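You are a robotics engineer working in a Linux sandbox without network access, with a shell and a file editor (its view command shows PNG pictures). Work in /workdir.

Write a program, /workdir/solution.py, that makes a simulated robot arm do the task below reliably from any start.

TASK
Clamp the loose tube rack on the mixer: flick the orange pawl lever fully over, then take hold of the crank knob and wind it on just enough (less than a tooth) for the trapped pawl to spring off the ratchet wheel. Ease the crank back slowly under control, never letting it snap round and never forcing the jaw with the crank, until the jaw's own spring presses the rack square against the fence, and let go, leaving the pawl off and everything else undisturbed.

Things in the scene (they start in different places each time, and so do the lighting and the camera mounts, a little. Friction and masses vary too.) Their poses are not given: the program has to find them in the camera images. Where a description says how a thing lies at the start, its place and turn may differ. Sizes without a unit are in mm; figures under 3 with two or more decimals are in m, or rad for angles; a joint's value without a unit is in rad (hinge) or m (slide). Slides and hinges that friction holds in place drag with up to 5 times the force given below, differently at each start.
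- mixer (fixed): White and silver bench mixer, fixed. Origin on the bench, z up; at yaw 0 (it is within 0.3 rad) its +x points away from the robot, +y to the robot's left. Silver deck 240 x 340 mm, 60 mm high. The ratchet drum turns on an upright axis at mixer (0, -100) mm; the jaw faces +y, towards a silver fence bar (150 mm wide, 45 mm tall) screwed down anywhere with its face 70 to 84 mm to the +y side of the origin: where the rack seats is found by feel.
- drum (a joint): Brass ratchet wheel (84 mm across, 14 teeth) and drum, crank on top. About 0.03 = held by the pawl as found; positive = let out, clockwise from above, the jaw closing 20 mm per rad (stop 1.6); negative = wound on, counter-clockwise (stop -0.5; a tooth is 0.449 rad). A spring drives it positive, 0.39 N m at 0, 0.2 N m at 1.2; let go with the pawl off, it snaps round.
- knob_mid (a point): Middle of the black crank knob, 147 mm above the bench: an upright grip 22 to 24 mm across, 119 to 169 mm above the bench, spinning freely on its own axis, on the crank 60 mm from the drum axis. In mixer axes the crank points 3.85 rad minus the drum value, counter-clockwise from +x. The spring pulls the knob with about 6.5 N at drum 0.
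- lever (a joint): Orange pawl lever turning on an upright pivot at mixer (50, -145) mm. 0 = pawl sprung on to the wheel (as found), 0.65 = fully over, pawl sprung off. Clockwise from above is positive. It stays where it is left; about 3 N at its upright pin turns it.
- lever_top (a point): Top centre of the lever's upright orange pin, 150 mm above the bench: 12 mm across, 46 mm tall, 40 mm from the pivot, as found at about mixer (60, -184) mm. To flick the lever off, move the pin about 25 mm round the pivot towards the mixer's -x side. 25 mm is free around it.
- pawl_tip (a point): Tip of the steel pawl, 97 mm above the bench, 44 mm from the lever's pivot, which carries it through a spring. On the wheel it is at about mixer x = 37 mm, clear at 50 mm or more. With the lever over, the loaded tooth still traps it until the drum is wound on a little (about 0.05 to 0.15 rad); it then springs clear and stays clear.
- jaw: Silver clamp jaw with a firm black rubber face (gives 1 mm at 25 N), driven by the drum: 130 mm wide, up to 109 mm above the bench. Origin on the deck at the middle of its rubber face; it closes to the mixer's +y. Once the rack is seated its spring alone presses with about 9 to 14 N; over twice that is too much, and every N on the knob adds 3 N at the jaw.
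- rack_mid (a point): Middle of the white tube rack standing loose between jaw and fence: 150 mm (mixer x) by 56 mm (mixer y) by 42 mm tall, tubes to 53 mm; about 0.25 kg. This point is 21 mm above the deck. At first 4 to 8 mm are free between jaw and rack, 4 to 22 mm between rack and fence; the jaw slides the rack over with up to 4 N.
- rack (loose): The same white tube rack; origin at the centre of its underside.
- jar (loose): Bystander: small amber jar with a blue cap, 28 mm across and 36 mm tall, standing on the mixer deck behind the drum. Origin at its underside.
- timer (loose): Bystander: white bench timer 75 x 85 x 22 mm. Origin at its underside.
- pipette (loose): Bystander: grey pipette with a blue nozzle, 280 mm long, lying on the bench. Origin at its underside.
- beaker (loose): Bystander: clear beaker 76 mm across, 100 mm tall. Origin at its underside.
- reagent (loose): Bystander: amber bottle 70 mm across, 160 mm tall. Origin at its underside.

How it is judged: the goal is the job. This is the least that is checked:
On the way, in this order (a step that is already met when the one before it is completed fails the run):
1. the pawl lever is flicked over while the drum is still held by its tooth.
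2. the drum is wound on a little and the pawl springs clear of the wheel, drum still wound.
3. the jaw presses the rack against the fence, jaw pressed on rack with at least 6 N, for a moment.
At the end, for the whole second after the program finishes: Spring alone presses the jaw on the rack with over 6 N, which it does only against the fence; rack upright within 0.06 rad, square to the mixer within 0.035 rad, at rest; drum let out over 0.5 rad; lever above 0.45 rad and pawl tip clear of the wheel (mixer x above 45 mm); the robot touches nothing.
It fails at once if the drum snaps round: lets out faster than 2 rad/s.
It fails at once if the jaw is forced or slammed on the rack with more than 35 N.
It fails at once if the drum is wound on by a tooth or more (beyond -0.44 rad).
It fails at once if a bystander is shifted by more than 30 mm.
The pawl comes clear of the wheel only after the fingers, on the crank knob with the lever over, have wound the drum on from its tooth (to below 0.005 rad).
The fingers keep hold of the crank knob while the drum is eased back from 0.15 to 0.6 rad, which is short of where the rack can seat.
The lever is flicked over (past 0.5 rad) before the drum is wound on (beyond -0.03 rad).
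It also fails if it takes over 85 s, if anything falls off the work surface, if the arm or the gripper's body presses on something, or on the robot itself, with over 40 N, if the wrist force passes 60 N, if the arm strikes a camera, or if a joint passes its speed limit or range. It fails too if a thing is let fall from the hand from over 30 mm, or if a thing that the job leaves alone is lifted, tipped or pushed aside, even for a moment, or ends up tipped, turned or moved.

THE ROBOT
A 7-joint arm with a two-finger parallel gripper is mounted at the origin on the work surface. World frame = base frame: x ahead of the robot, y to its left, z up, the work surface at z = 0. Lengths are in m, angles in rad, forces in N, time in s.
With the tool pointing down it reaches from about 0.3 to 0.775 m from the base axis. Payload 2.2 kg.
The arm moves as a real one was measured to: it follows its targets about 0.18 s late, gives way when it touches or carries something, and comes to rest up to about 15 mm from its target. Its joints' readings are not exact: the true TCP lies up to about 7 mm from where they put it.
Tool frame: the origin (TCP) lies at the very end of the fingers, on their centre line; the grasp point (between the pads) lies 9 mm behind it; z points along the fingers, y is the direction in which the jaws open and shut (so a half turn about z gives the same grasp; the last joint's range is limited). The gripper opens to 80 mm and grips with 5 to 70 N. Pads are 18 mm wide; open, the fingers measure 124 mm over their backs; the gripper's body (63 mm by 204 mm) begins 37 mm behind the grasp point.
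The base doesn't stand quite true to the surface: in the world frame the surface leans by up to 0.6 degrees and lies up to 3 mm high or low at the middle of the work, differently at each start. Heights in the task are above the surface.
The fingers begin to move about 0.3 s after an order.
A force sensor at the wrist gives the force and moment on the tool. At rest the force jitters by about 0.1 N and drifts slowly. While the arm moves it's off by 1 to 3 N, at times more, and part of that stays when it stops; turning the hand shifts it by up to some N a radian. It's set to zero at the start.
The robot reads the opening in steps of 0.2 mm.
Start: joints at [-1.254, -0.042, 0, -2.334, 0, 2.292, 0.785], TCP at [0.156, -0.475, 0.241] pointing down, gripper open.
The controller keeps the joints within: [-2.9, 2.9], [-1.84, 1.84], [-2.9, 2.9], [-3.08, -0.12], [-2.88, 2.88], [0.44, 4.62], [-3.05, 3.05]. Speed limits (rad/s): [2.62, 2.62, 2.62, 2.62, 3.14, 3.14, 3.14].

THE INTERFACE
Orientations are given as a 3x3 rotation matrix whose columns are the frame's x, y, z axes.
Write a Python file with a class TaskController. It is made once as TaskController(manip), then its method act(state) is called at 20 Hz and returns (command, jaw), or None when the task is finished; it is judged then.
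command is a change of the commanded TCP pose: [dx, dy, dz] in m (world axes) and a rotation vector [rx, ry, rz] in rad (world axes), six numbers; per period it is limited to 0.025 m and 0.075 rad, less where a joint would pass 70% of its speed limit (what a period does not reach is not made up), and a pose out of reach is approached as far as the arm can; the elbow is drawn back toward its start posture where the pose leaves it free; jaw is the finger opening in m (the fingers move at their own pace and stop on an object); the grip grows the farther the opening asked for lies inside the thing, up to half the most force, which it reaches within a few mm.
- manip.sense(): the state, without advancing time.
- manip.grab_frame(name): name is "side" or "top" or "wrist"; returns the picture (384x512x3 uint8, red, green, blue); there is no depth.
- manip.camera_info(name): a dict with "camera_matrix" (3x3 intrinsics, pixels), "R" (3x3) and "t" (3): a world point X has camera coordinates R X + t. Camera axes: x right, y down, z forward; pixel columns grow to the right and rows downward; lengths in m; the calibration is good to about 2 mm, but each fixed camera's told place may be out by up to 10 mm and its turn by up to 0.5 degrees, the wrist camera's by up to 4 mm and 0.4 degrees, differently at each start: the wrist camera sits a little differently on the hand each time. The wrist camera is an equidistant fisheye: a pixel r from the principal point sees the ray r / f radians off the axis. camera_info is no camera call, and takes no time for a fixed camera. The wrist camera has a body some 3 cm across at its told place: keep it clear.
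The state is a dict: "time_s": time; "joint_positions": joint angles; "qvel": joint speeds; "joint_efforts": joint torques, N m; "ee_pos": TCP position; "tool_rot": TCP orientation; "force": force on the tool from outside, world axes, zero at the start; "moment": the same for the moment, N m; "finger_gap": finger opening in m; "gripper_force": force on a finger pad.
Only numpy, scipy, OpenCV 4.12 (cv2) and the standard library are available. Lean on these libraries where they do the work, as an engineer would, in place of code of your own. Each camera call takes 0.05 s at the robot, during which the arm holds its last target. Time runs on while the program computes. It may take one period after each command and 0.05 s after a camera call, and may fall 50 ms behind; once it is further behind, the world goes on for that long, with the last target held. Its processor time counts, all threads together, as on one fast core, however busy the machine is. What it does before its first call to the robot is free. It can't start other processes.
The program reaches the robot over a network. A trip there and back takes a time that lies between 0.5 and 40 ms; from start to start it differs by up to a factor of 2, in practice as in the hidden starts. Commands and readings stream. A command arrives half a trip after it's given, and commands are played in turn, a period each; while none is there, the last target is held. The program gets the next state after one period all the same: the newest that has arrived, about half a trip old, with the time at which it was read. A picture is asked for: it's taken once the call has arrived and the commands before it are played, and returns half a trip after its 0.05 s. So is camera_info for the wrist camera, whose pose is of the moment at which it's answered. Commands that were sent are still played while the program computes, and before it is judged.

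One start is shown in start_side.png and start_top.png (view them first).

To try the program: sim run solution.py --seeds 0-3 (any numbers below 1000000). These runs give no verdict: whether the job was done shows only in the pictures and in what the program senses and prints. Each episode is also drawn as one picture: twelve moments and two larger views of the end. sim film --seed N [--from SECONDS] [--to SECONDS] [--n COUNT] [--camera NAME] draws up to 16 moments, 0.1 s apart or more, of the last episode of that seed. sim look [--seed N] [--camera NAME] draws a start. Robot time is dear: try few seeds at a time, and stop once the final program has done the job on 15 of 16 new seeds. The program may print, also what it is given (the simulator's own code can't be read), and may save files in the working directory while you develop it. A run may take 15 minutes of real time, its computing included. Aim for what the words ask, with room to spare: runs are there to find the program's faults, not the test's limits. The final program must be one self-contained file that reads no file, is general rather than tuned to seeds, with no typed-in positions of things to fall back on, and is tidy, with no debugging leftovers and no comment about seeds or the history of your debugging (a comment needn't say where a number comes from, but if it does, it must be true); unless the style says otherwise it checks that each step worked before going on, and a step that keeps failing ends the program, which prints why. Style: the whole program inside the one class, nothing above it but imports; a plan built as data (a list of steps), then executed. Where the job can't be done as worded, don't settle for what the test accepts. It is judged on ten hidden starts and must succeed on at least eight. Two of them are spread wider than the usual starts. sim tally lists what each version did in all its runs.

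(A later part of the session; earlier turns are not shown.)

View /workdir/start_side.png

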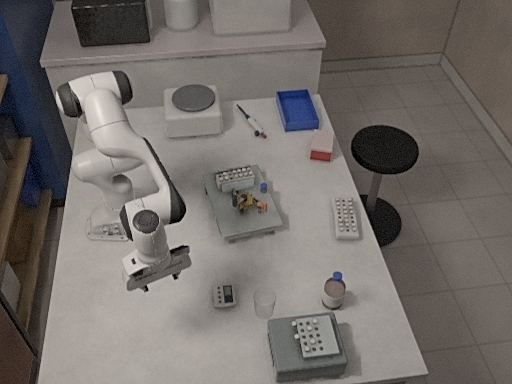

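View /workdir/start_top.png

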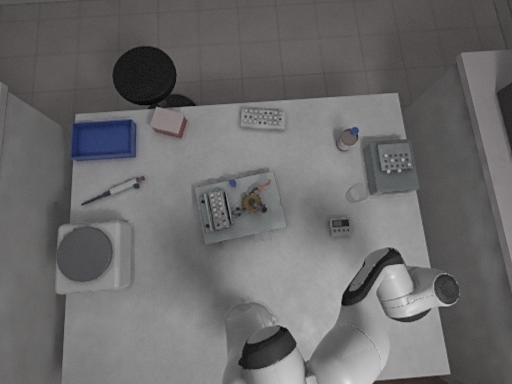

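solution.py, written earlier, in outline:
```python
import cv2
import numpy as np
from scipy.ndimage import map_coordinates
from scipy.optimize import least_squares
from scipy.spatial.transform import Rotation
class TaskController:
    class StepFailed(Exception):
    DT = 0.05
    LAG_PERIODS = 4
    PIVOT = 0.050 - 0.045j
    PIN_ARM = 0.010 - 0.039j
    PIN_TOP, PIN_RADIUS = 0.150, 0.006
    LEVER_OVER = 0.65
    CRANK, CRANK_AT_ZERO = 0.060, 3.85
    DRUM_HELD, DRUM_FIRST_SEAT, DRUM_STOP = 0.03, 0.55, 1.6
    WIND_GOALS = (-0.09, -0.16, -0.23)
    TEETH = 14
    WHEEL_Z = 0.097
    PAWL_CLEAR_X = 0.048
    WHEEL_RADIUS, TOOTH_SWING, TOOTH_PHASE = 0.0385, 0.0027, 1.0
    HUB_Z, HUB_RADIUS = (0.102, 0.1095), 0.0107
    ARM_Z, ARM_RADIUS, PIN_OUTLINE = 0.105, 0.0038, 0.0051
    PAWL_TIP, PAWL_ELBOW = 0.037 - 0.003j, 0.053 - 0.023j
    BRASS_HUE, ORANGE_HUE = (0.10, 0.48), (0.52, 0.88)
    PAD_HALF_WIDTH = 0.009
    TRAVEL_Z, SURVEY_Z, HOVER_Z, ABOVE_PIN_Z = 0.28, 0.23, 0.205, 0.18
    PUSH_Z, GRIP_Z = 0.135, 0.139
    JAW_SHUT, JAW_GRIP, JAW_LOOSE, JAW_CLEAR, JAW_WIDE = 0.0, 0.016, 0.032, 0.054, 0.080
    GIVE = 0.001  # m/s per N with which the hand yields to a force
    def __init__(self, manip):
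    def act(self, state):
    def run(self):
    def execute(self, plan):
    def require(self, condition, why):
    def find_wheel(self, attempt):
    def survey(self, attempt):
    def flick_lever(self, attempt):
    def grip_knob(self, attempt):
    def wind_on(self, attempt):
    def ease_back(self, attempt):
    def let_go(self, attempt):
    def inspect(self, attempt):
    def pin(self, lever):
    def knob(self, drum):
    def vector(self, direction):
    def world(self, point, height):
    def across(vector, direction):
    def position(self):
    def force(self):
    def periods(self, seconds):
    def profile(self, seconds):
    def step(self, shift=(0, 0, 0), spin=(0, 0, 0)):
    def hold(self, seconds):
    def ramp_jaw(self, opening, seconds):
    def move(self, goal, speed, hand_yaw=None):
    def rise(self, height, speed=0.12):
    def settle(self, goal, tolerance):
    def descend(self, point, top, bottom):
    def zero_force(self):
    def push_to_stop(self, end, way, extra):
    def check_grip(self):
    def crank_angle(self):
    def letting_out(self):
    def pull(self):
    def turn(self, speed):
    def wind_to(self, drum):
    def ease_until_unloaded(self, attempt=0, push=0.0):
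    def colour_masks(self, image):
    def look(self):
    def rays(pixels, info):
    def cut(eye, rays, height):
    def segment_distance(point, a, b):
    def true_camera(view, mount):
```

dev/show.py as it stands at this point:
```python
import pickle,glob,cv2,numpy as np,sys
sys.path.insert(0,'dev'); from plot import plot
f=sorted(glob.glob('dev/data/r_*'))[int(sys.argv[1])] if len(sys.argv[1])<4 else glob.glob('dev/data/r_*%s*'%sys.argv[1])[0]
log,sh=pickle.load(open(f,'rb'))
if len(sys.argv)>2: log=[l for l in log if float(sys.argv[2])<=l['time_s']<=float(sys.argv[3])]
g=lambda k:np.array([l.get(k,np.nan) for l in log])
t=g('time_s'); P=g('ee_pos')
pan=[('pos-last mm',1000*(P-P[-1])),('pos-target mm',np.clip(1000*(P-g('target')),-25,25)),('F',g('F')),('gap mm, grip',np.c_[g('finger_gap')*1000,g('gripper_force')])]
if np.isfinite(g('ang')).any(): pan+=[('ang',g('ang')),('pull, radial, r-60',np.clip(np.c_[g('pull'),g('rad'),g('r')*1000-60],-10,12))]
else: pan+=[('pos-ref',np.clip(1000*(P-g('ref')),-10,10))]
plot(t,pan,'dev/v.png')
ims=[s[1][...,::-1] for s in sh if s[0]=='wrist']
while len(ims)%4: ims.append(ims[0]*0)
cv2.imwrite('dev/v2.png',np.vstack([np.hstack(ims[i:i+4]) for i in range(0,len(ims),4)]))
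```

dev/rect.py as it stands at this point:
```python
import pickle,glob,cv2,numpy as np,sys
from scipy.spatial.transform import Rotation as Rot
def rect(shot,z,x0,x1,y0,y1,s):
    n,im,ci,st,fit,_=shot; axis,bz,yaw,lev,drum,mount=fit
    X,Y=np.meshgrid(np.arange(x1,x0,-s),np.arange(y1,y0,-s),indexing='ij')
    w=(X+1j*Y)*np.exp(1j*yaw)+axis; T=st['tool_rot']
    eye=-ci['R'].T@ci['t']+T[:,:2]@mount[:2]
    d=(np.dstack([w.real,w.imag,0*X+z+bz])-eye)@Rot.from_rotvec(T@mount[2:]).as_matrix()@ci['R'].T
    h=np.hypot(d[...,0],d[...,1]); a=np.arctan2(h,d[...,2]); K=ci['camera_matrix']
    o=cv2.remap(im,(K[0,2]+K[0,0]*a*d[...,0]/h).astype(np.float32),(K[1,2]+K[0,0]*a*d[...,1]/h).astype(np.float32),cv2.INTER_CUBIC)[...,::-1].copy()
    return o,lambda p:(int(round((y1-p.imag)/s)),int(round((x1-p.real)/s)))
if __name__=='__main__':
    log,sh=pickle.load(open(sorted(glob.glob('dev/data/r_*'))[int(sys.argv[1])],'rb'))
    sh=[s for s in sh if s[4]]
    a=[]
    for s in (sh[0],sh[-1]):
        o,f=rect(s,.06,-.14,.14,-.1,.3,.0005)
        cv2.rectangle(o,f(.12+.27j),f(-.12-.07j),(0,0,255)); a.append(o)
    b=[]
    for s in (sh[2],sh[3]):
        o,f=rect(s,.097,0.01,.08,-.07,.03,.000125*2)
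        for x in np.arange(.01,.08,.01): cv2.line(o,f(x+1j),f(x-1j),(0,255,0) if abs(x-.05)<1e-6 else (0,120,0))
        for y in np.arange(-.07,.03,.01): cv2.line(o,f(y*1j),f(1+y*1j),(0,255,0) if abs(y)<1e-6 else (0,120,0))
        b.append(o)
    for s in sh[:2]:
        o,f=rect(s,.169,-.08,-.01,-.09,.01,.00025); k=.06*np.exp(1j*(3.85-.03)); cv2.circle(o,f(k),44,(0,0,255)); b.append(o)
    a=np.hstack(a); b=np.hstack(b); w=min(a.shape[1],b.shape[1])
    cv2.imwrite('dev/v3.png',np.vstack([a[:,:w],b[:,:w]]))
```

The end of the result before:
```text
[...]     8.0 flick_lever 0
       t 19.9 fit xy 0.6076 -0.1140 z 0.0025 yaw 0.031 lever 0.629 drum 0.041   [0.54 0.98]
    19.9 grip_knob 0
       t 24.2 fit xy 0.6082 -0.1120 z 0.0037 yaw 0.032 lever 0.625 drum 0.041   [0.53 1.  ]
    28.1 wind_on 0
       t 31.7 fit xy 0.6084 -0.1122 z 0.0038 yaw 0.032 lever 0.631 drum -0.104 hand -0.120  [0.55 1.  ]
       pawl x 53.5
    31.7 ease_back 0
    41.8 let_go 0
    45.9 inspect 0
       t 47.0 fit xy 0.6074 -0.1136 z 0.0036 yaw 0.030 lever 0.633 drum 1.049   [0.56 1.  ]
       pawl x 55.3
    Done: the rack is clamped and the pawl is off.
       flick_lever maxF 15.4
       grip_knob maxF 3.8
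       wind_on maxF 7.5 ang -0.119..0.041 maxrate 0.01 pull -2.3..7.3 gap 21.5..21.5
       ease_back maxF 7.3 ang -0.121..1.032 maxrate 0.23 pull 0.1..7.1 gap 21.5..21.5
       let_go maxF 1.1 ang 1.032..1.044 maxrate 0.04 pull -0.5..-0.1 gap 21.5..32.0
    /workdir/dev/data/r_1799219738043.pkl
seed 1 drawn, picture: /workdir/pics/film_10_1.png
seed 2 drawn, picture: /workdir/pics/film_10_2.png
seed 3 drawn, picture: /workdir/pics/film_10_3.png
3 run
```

```bash
cd /workdir; python3 dev/show.py 737641 8 49; cat > dev/ends.py <<'E'
import pickle,glob,cv2,numpy as np,sys
sys.path.insert(0,'dev'); from rect import rect
n=int(sys.argv[1]); T=[]
for f in sorted(glob.glob('dev/data/r_*'))[-n:]:
    log,sh=pickle.load(open(f,'rb')); sh=[s for s in sh if s[4]]
    if not sh: continue
    a=rect(sh[0],.105,-.1,.13,-.1,.21,.0008)[0]; b=rect(sh[-1],.105,-.1,.13,-.1,.21,.0008)[0]
    g=[s for s in sh if s[5]=='wind_on']; g=cv2.resize((g or sh)[-1][1][...,::-1],a.shape[1::-1])
    cv2.putText(a,f[-10:-4],(2,14),0,.5,(0,0,255)); T.append(np.vstack([a,g,b]))
cv2.imwrite('dev/v3.png',np.hstack(T))
E
python3 dev/ends.py 3
```

View /workdir/dev/v.png

View /workdir/dev/v3.png

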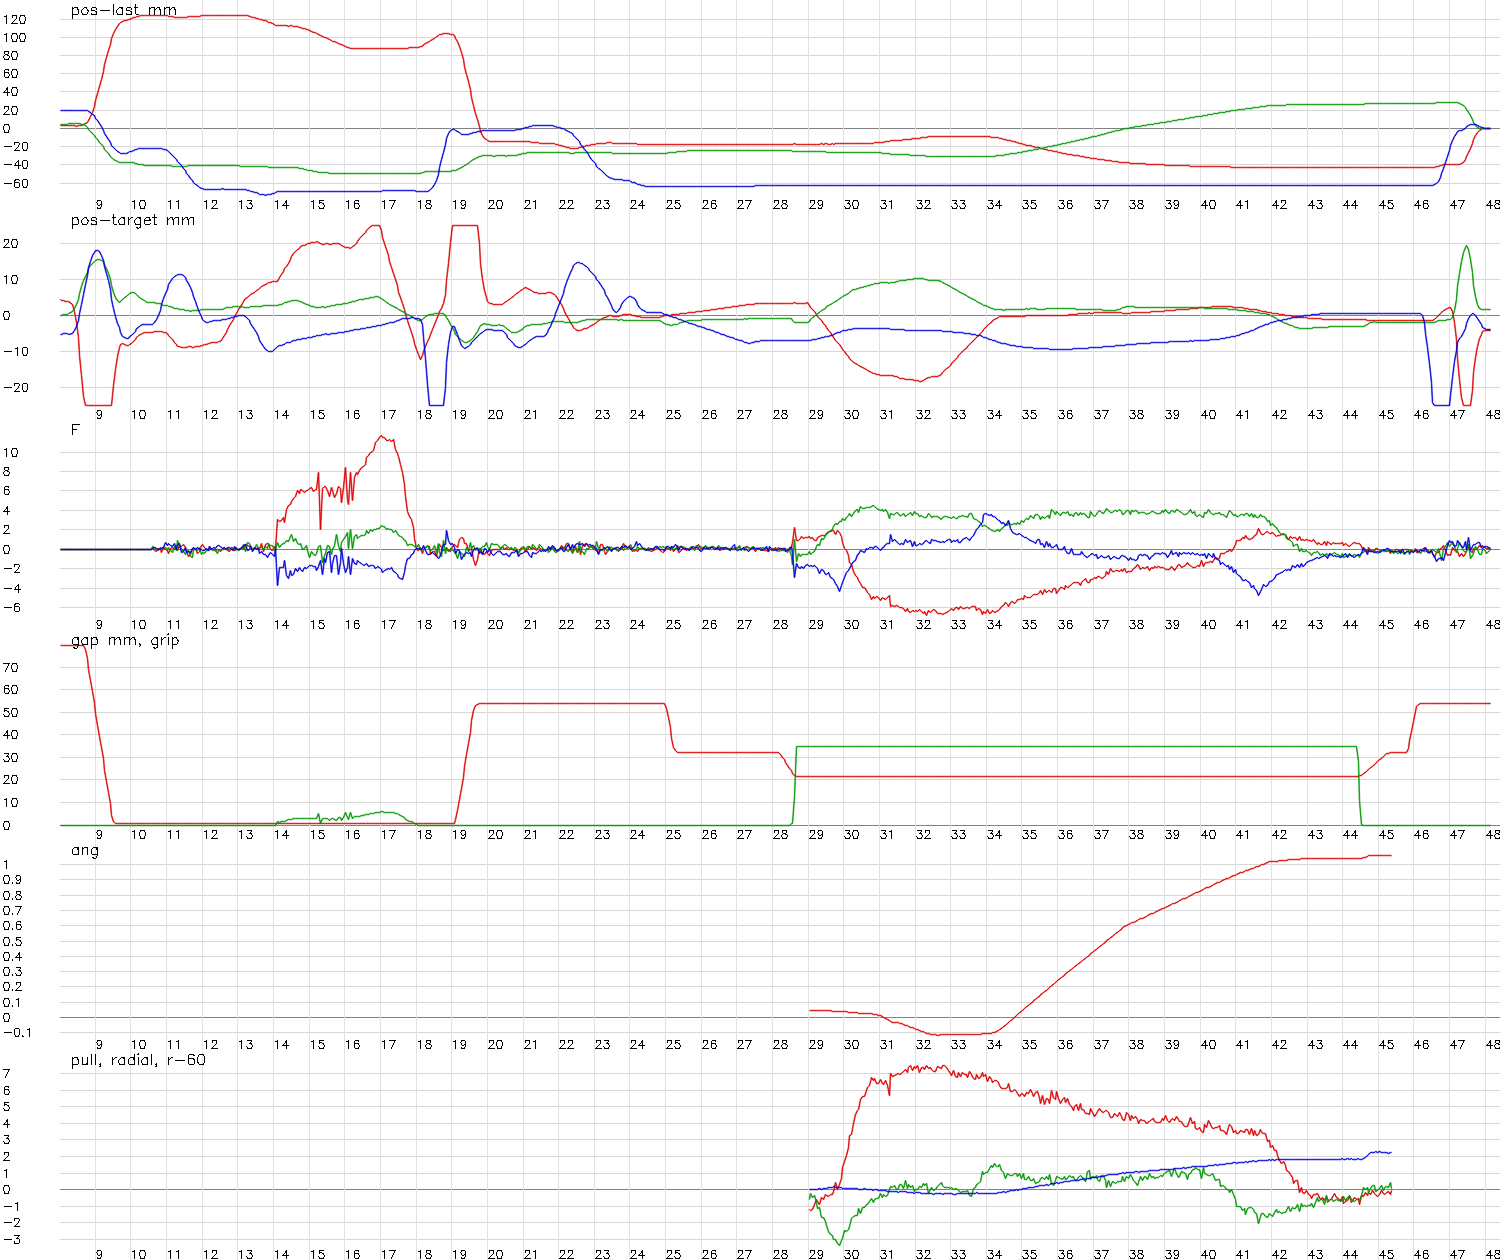

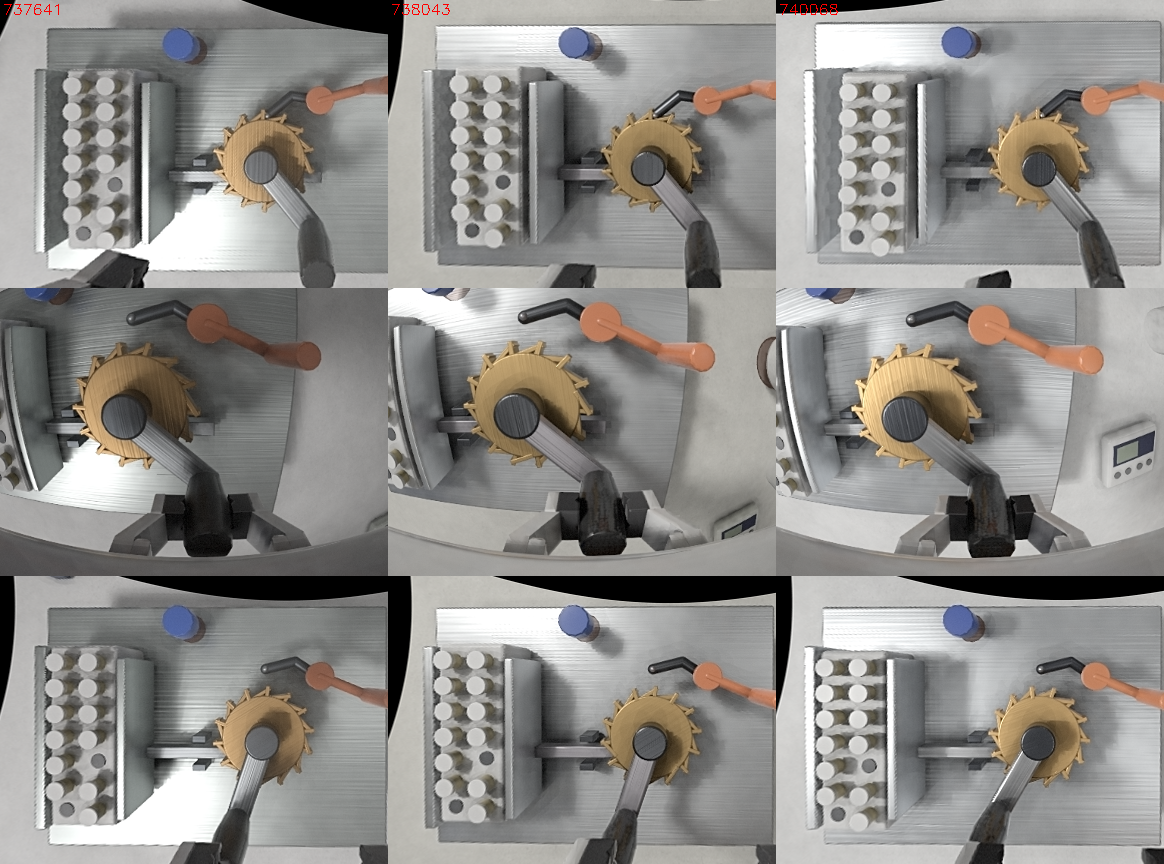

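```bash
cd /workdir; cat > dev/off.py <<'E'
import pickle,glob,cv2,numpy as np,sys
sys.path.insert(0,'.'); from solution import TaskController as T
def drive(g):
    try:
        while True: next(g)
    except StopIteration as e: return e.value
class M:
    def grab_frame(s,n): return s.d[n][0]
    def camera_info(s,n): return s.d[n][1]
def mk(st):
    m=M(); c=T(m); c.state=st; c.target=np.zeros(3)
    from scipy.spatial.transform import Rotation as R; c.target_rot=R.identity(); return m,c
rng=np.random.default_rng(0)
def deg(im,k):
    f=im.astype(float)
    if k==1: f=f*.45
    if k==2: f=f*1.6
    if k==3: f=f*[1.15,1,.8]
    if k==4: f=f*[.85,1,1.2]
    if k==5: g=f.mean(2,keepdims=True); f=g+.6*(f-g)
    return np.clip(f+(rng.normal(0,2,f.shape) if k else 0),0,255).astype(np.uint8)
if len(sys.argv)<2:
  for f in sorted(glob.glob('dev/data/p0_*')):
    d=pickle.load(open(f,'rb')); m,c=mk(d['st'])
    for a,n in enumerate(('top','side')):
        o=[]
        for k in range(6):
            m.d={n:(deg(d[n][0],k),d[n][1])}
            try: drive(c.find_wheel(a)); o.append('%.3f,%.3f'%(c.axis.real,c.axis.imag))
            except T.StepFailed as e: o.append(str(e))
        print(n,o)
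for f in sorted(glob.glob('dev/data/r_*'))[-int(sys.argv[1]) if len(sys.argv)>1 else 0:]:
    log,sh=pickle.load(open(f,'rb')); print(f)
    for k in range(6):
        m,c=mk(sh[0][3]); m.d={'top':(deg(sh[0][1],k),sh[0][2])}; o=''
        try:
            drive(c.find_wheel(0)); V=[]; a0=c.axis
            W=[s for s in sh if s[0]=='wrist']
            def look(s):
                m.d={'wrist':(deg(s[1],k),s[2])}; c.state=s[3]; return drive(c.look())
            V=[look(s) for s in W[:3]]; c.guess_pose(V[-1]); y0=c.yaw; c.fit(V,True)
            o+='coarse %.0f dyaw %.2f | %.4f %.4f %.4f %.3f |'%(abs(a0-c.axis)*1e3,y0-c.yaw,c.axis.real,c.axis.imag,c.bench_z,c.yaw)
            for s in W[3:]:
                v=look(s); c.drum=s[4][4]; c.guess_lever(v); c.fit([v])
                con=[]; r=c.require; c.require=lambda a,b:con.append(sys._getframe(1).f_locals['contrast'])
                x=c.pawl_tip_x(v); c.require=r; con=con[0]
                o+=' L%.2f x%.0f(%.2f/%.2f)'%(c.lever,x*1e3,con[:10].max(),con[18:].max())
        except T.StepFailed as e: o+=' FAIL '+str(e)
        print(' ',k,o)
E
python3 dev/off.py
```

```text
top ['0.473,0.119', '0.470,0.122', '0.473,0.120', '0.468,0.126', '0.471,0.121', '0.474,0.123']
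side ['0.489,0.081', '0.492,0.079', '0.489,0.086', '0.491,0.080', '0.488,0.083', '0.492,0.077']
top ['0.517,-0.136', '0.518,-0.134', '0.517,-0.137', '0.516,-0.137', '0.517,-0.136', '0.519,-0.135']
side ['0.521,-0.134', '0.523,-0.135', '0.509,-0.144', '0.518,-0.141', '0.520,-0.136', '0.523,-0.143']
top ['0.607,-0.113', '0.606,-0.113', '0.606,-0.113', '0.609,-0.111', '0.607,-0.112', '0.606,-0.111']
side ['0.612,-0.129', '0.615,-0.131', '0.605,-0.139', '0.613,-0.130', '0.613,-0.130', '0.616,-0.141']
top ['0.484,-0.157', '0.486,-0.158', '0.485,-0.157', '0.484,-0.157', '0.484,-0.157', '0.485,-0.155']
side ['0.470,-0.162', '0.470,-0.163', '0.467,-0.165', '0.470,-0.161', '0.469,-0.161', '0.473,-0.168']
dev/data/r_1799219520055.pkl
  0 coarse 9 dyaw -0.00 | 0.4776 -0.1641 0.0052 -0.308 | L0.63 x38(1.95/0.98) L0.63 x36(2.13/0.99) L0.64 x54(1.11/2.27) L0.64 x56(1.11/2.19) L0.64 x56(1.05/2.20) L0.63 x56(1.00/2.23) L0.62 x54(1.07/2.38) L0.64 x57(1.08/2.14)
  1 coarse 11 dyaw -0.00 | 0.4775 -0.1640 0.0050 -0.306 | L0.63 x38(1.79/0.99) L0.63 x35(1.98/0.99) L0.63 x54(1.11/2.04) L0.63 x56(1.09/2.03) L0.63 x56(1.04/2.09) L0.63 x56(1.00/2.06) L0.62 x57(1.08/2.11) L0.64 x57(1.07/1.94)
  2 coarse 11 dyaw 0.00 | 0.4776 -0.1645 0.0046 -0.308 | L0.63 x35(1.99/0.98) L0.63 x35(2.21/0.99) L0.63 x54(1.12/2.39) L0.63 x55(1.11/2.34) L0.63 x54(1.06/2.30) L0.63 x55(0.99/2.33) L0.63 x56(1.08/2.54) L0.64 x57(1.07/2.20)
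  3 coarse 11 dyaw -0.01 | 0.4775 -0.1640 0.0053 -0.308 | L0.64 x38(1.98/0.98) L0.63 x35(2.21/0.99) L0.63 x56(1.12/2.32) L0.64 x54(1.11/2.21) L0.63 x54(1.04/2.22) L0.63 x56(1.00/2.24) L0.62 x57(1.10/2.42) L0.64 x57(1.09/2.15)
  4 coarse 9 dyaw -0.01 | 0.4776 -0.1641 0.0052 -0.307 | L0.63 x38(1.95/0.99) L0.63 x36(2.13/0.99) L0.64 x54(1.12/2.38) L0.64 x56(1.11/2.25) L0.63 x56(1.04/2.23) L0.63 x56(1.00/2.23) L0.62 x57(1.07/2.44) L0.64 x57(1.07/2.14)
  5 coarse 11 dyaw -0.00 | 0.4775 -0.1642 0.0040 -0.306 | L0.63 x36(1.99/0.99) L0.63 x36(2.10/0.99) L0.63 x56(1.10/2.38) L0.63 x56(1.10/2.29) L0.63 x56(1.05/2.25) L0.63 x56(1.00/2.30) L0.62 x57(1.08/2.43) L0.63 x57(1.06/2.12)
dev/data/r_1799219737641.pkl
  0 coarse 22 dyaw -0.01 | 0.4840 0.1008 0.0025 0.256 | L0.64 x35(1.42/0.98) L0.63 x35(1.48/1.00) L0.63 x56(1.07/1.70) L0.64 x55(1.03/1.44)
  1 coarse 22 dyaw -0.01 | 0.4840 0.1007 0.0008 0.258 | L0.62 x35(1.39/0.98) FAIL the picture does not match the wheel and lever
  2 coarse 23 dyaw -0.01 | 0.4844 0.1007 0.0016 0.253 | L0.62 x35(1.35/0.98) L0.62 x35(1.57/1.00) L0.62 x55(1.07/1.75) L0.63 x58(1.03/1.48)
  3 coarse 30 dyaw -0.01 | 0.4839 0.1008 0.0021 0.257 | L0.63 x35(1.50/0.98) FAIL the picture does not match the wheel and lever
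  4 coarse 24 dyaw -0.01 | 0.4839 0.1007 0.0023 0.257 | L0.63 x35(1.46/0.99) L0.62 x35(1.53/1.01) L0.63 x56(1.06/1.70) L0.63 x58(1.04/1.44)
  5 coarse 25 dyaw -0.02 | 0.4842 0.1006 0.0006 0.257 | L0.62 x35(1.45/0.98) L0.60 x35(1.56/1.00) L0.62 x57(1.07/1.71) L0.62 x56(1.04/1.46)
dev/data/r_1799219738043.pkl
  0 coarse 2 dyaw -0.01 | 0.6071 -0.1146 0.0022 0.029 | L0.63 x35(2.31/1.01) L0.63 x35(2.38/1.00) L0.63 x54(1.01/3.13) L0.63 x55(1.02/2.41)
  1 coarse 3 dyaw -0.02 | 0.6070 -0.1146 0.0021 0.029 | L0.62 x35(2.21/1.00) L0.62 x35(2.19/1.00) L0.63 x54(1.01/2.90) L0.63 x55(1.02/2.18)
  2 coarse 2 dyaw 0.01 | 0.6070 -0.1148 0.0031 0.030 | L0.64 x36(2.40/1.00) L0.65 x35(2.55/1.00) L0.65 x54(1.00/2.80) L0.64 x55(1.02/2.53)
  3 coarse 3 dyaw -0.00 | 0.6071 -0.1146 0.0022 0.029 | L0.63 x35(2.32/1.00) L0.63 x35(2.36/1.00) L0.63 x54(1.01/3.15) L0.63 x55(1.02/2.42)
  4 coarse 3 dyaw -0.01 | 0.6071 -0.1146 0.0021 0.029 | L0.63 x35(2.38/1.00) L0.63 x35(2.38/1.00) L0.63 x54(1.01/3.17) L0.63 x55(1.02/2.46)
  5 coarse 3 dyaw -0.03 | 0.6070 -0.1147 0.0016 0.031 | L0.63 x35(2.34/1.00) L0.63 x35(2.37/1.00) L0.63 x54(1.01/2.85) L0.63 x55(1.02/2.44)
dev/data/r_1799219740068.pkl
  0 coarse 12 dyaw -0.01 | 0.5084 -0.1450 0.0007 -0.268 | L0.63 x37(2.01/1.01) L0.64 x37(2.15/1.00) L0.64 x56(1.01/2.62) L0.64 x57(0.97/2.29)
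  1 coarse 14 dyaw -0.01 | 0.5083 -0.1450 0.0005 -0.269 | L0.63 x35(1.84/1.01) L0.63 x37(1.95/1.00) L0.64 x56(1.00/2.31) L0.64 x57(0.98/2.06)
  2  FAIL the picture does not match the wheel and lever
  3 coarse 15 dyaw -0.01 | 0.5083 -0.1450 0.0004 -0.267 | L0.63 x37(2.00/1.02) L0.64 x37(2.10/0.99) L0.65 x56(1.01/2.48) L0.64 x57(0.97/2.29)
  4 coarse 13 dyaw -0.01 | 0.5084 -0.1450 0.0008 -0.268 | L0.63 x37(2.01/1.01) L0.64 x37(2.18/1.00) L0.64 x56(1.01/2.59) L0.64 x57(0.96/2.20)
  5 coarse 16 dyaw -0.01 | 0.5082 -0.1451 0.0003 -0.266 | L0.63 x35(1.99/1.01) L0.63 x37(2.15/1.00) L0.64 x56(1.00/2.59) L0.64 x57(0.98/2.28)
```

```bash
cd /workdir; cat > dev/off2.py <<'E'
import sys; sys.argv=['x','1']
src=open('dev/off.py').read().split("if len(sys.argv)<2")[0]; exec(src)
rows=[]
for tag,i,ks in (('737641',4,(0,1,3)),('740068',0,(0,2)),('740068',1,(2,)),('740068',2,(2,)),('737641',1,(0,))):
    log,sh=pickle.load(open(glob.glob('dev/data/r_*'+tag+'*')[0],'rb')); W=[s for s in sh if s[0]=='wrist']
    for k in ks:
        im=deg(W[i][1],k); m,c=mk(W[i][3]); a,b=c.colour_masks(im)
        rows.append(np.vstack([im[...,::-1],np.clip(np.dstack([0*a,a*3,b*3]),0,255).astype(np.uint8)]))
cv2.imwrite('dev/v3.png',np.vstack([np.hstack(rows[:4]),np.hstack(rows[4:])]))
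E
python3 dev/off2.py
```

View /workdir/dev/v3.png

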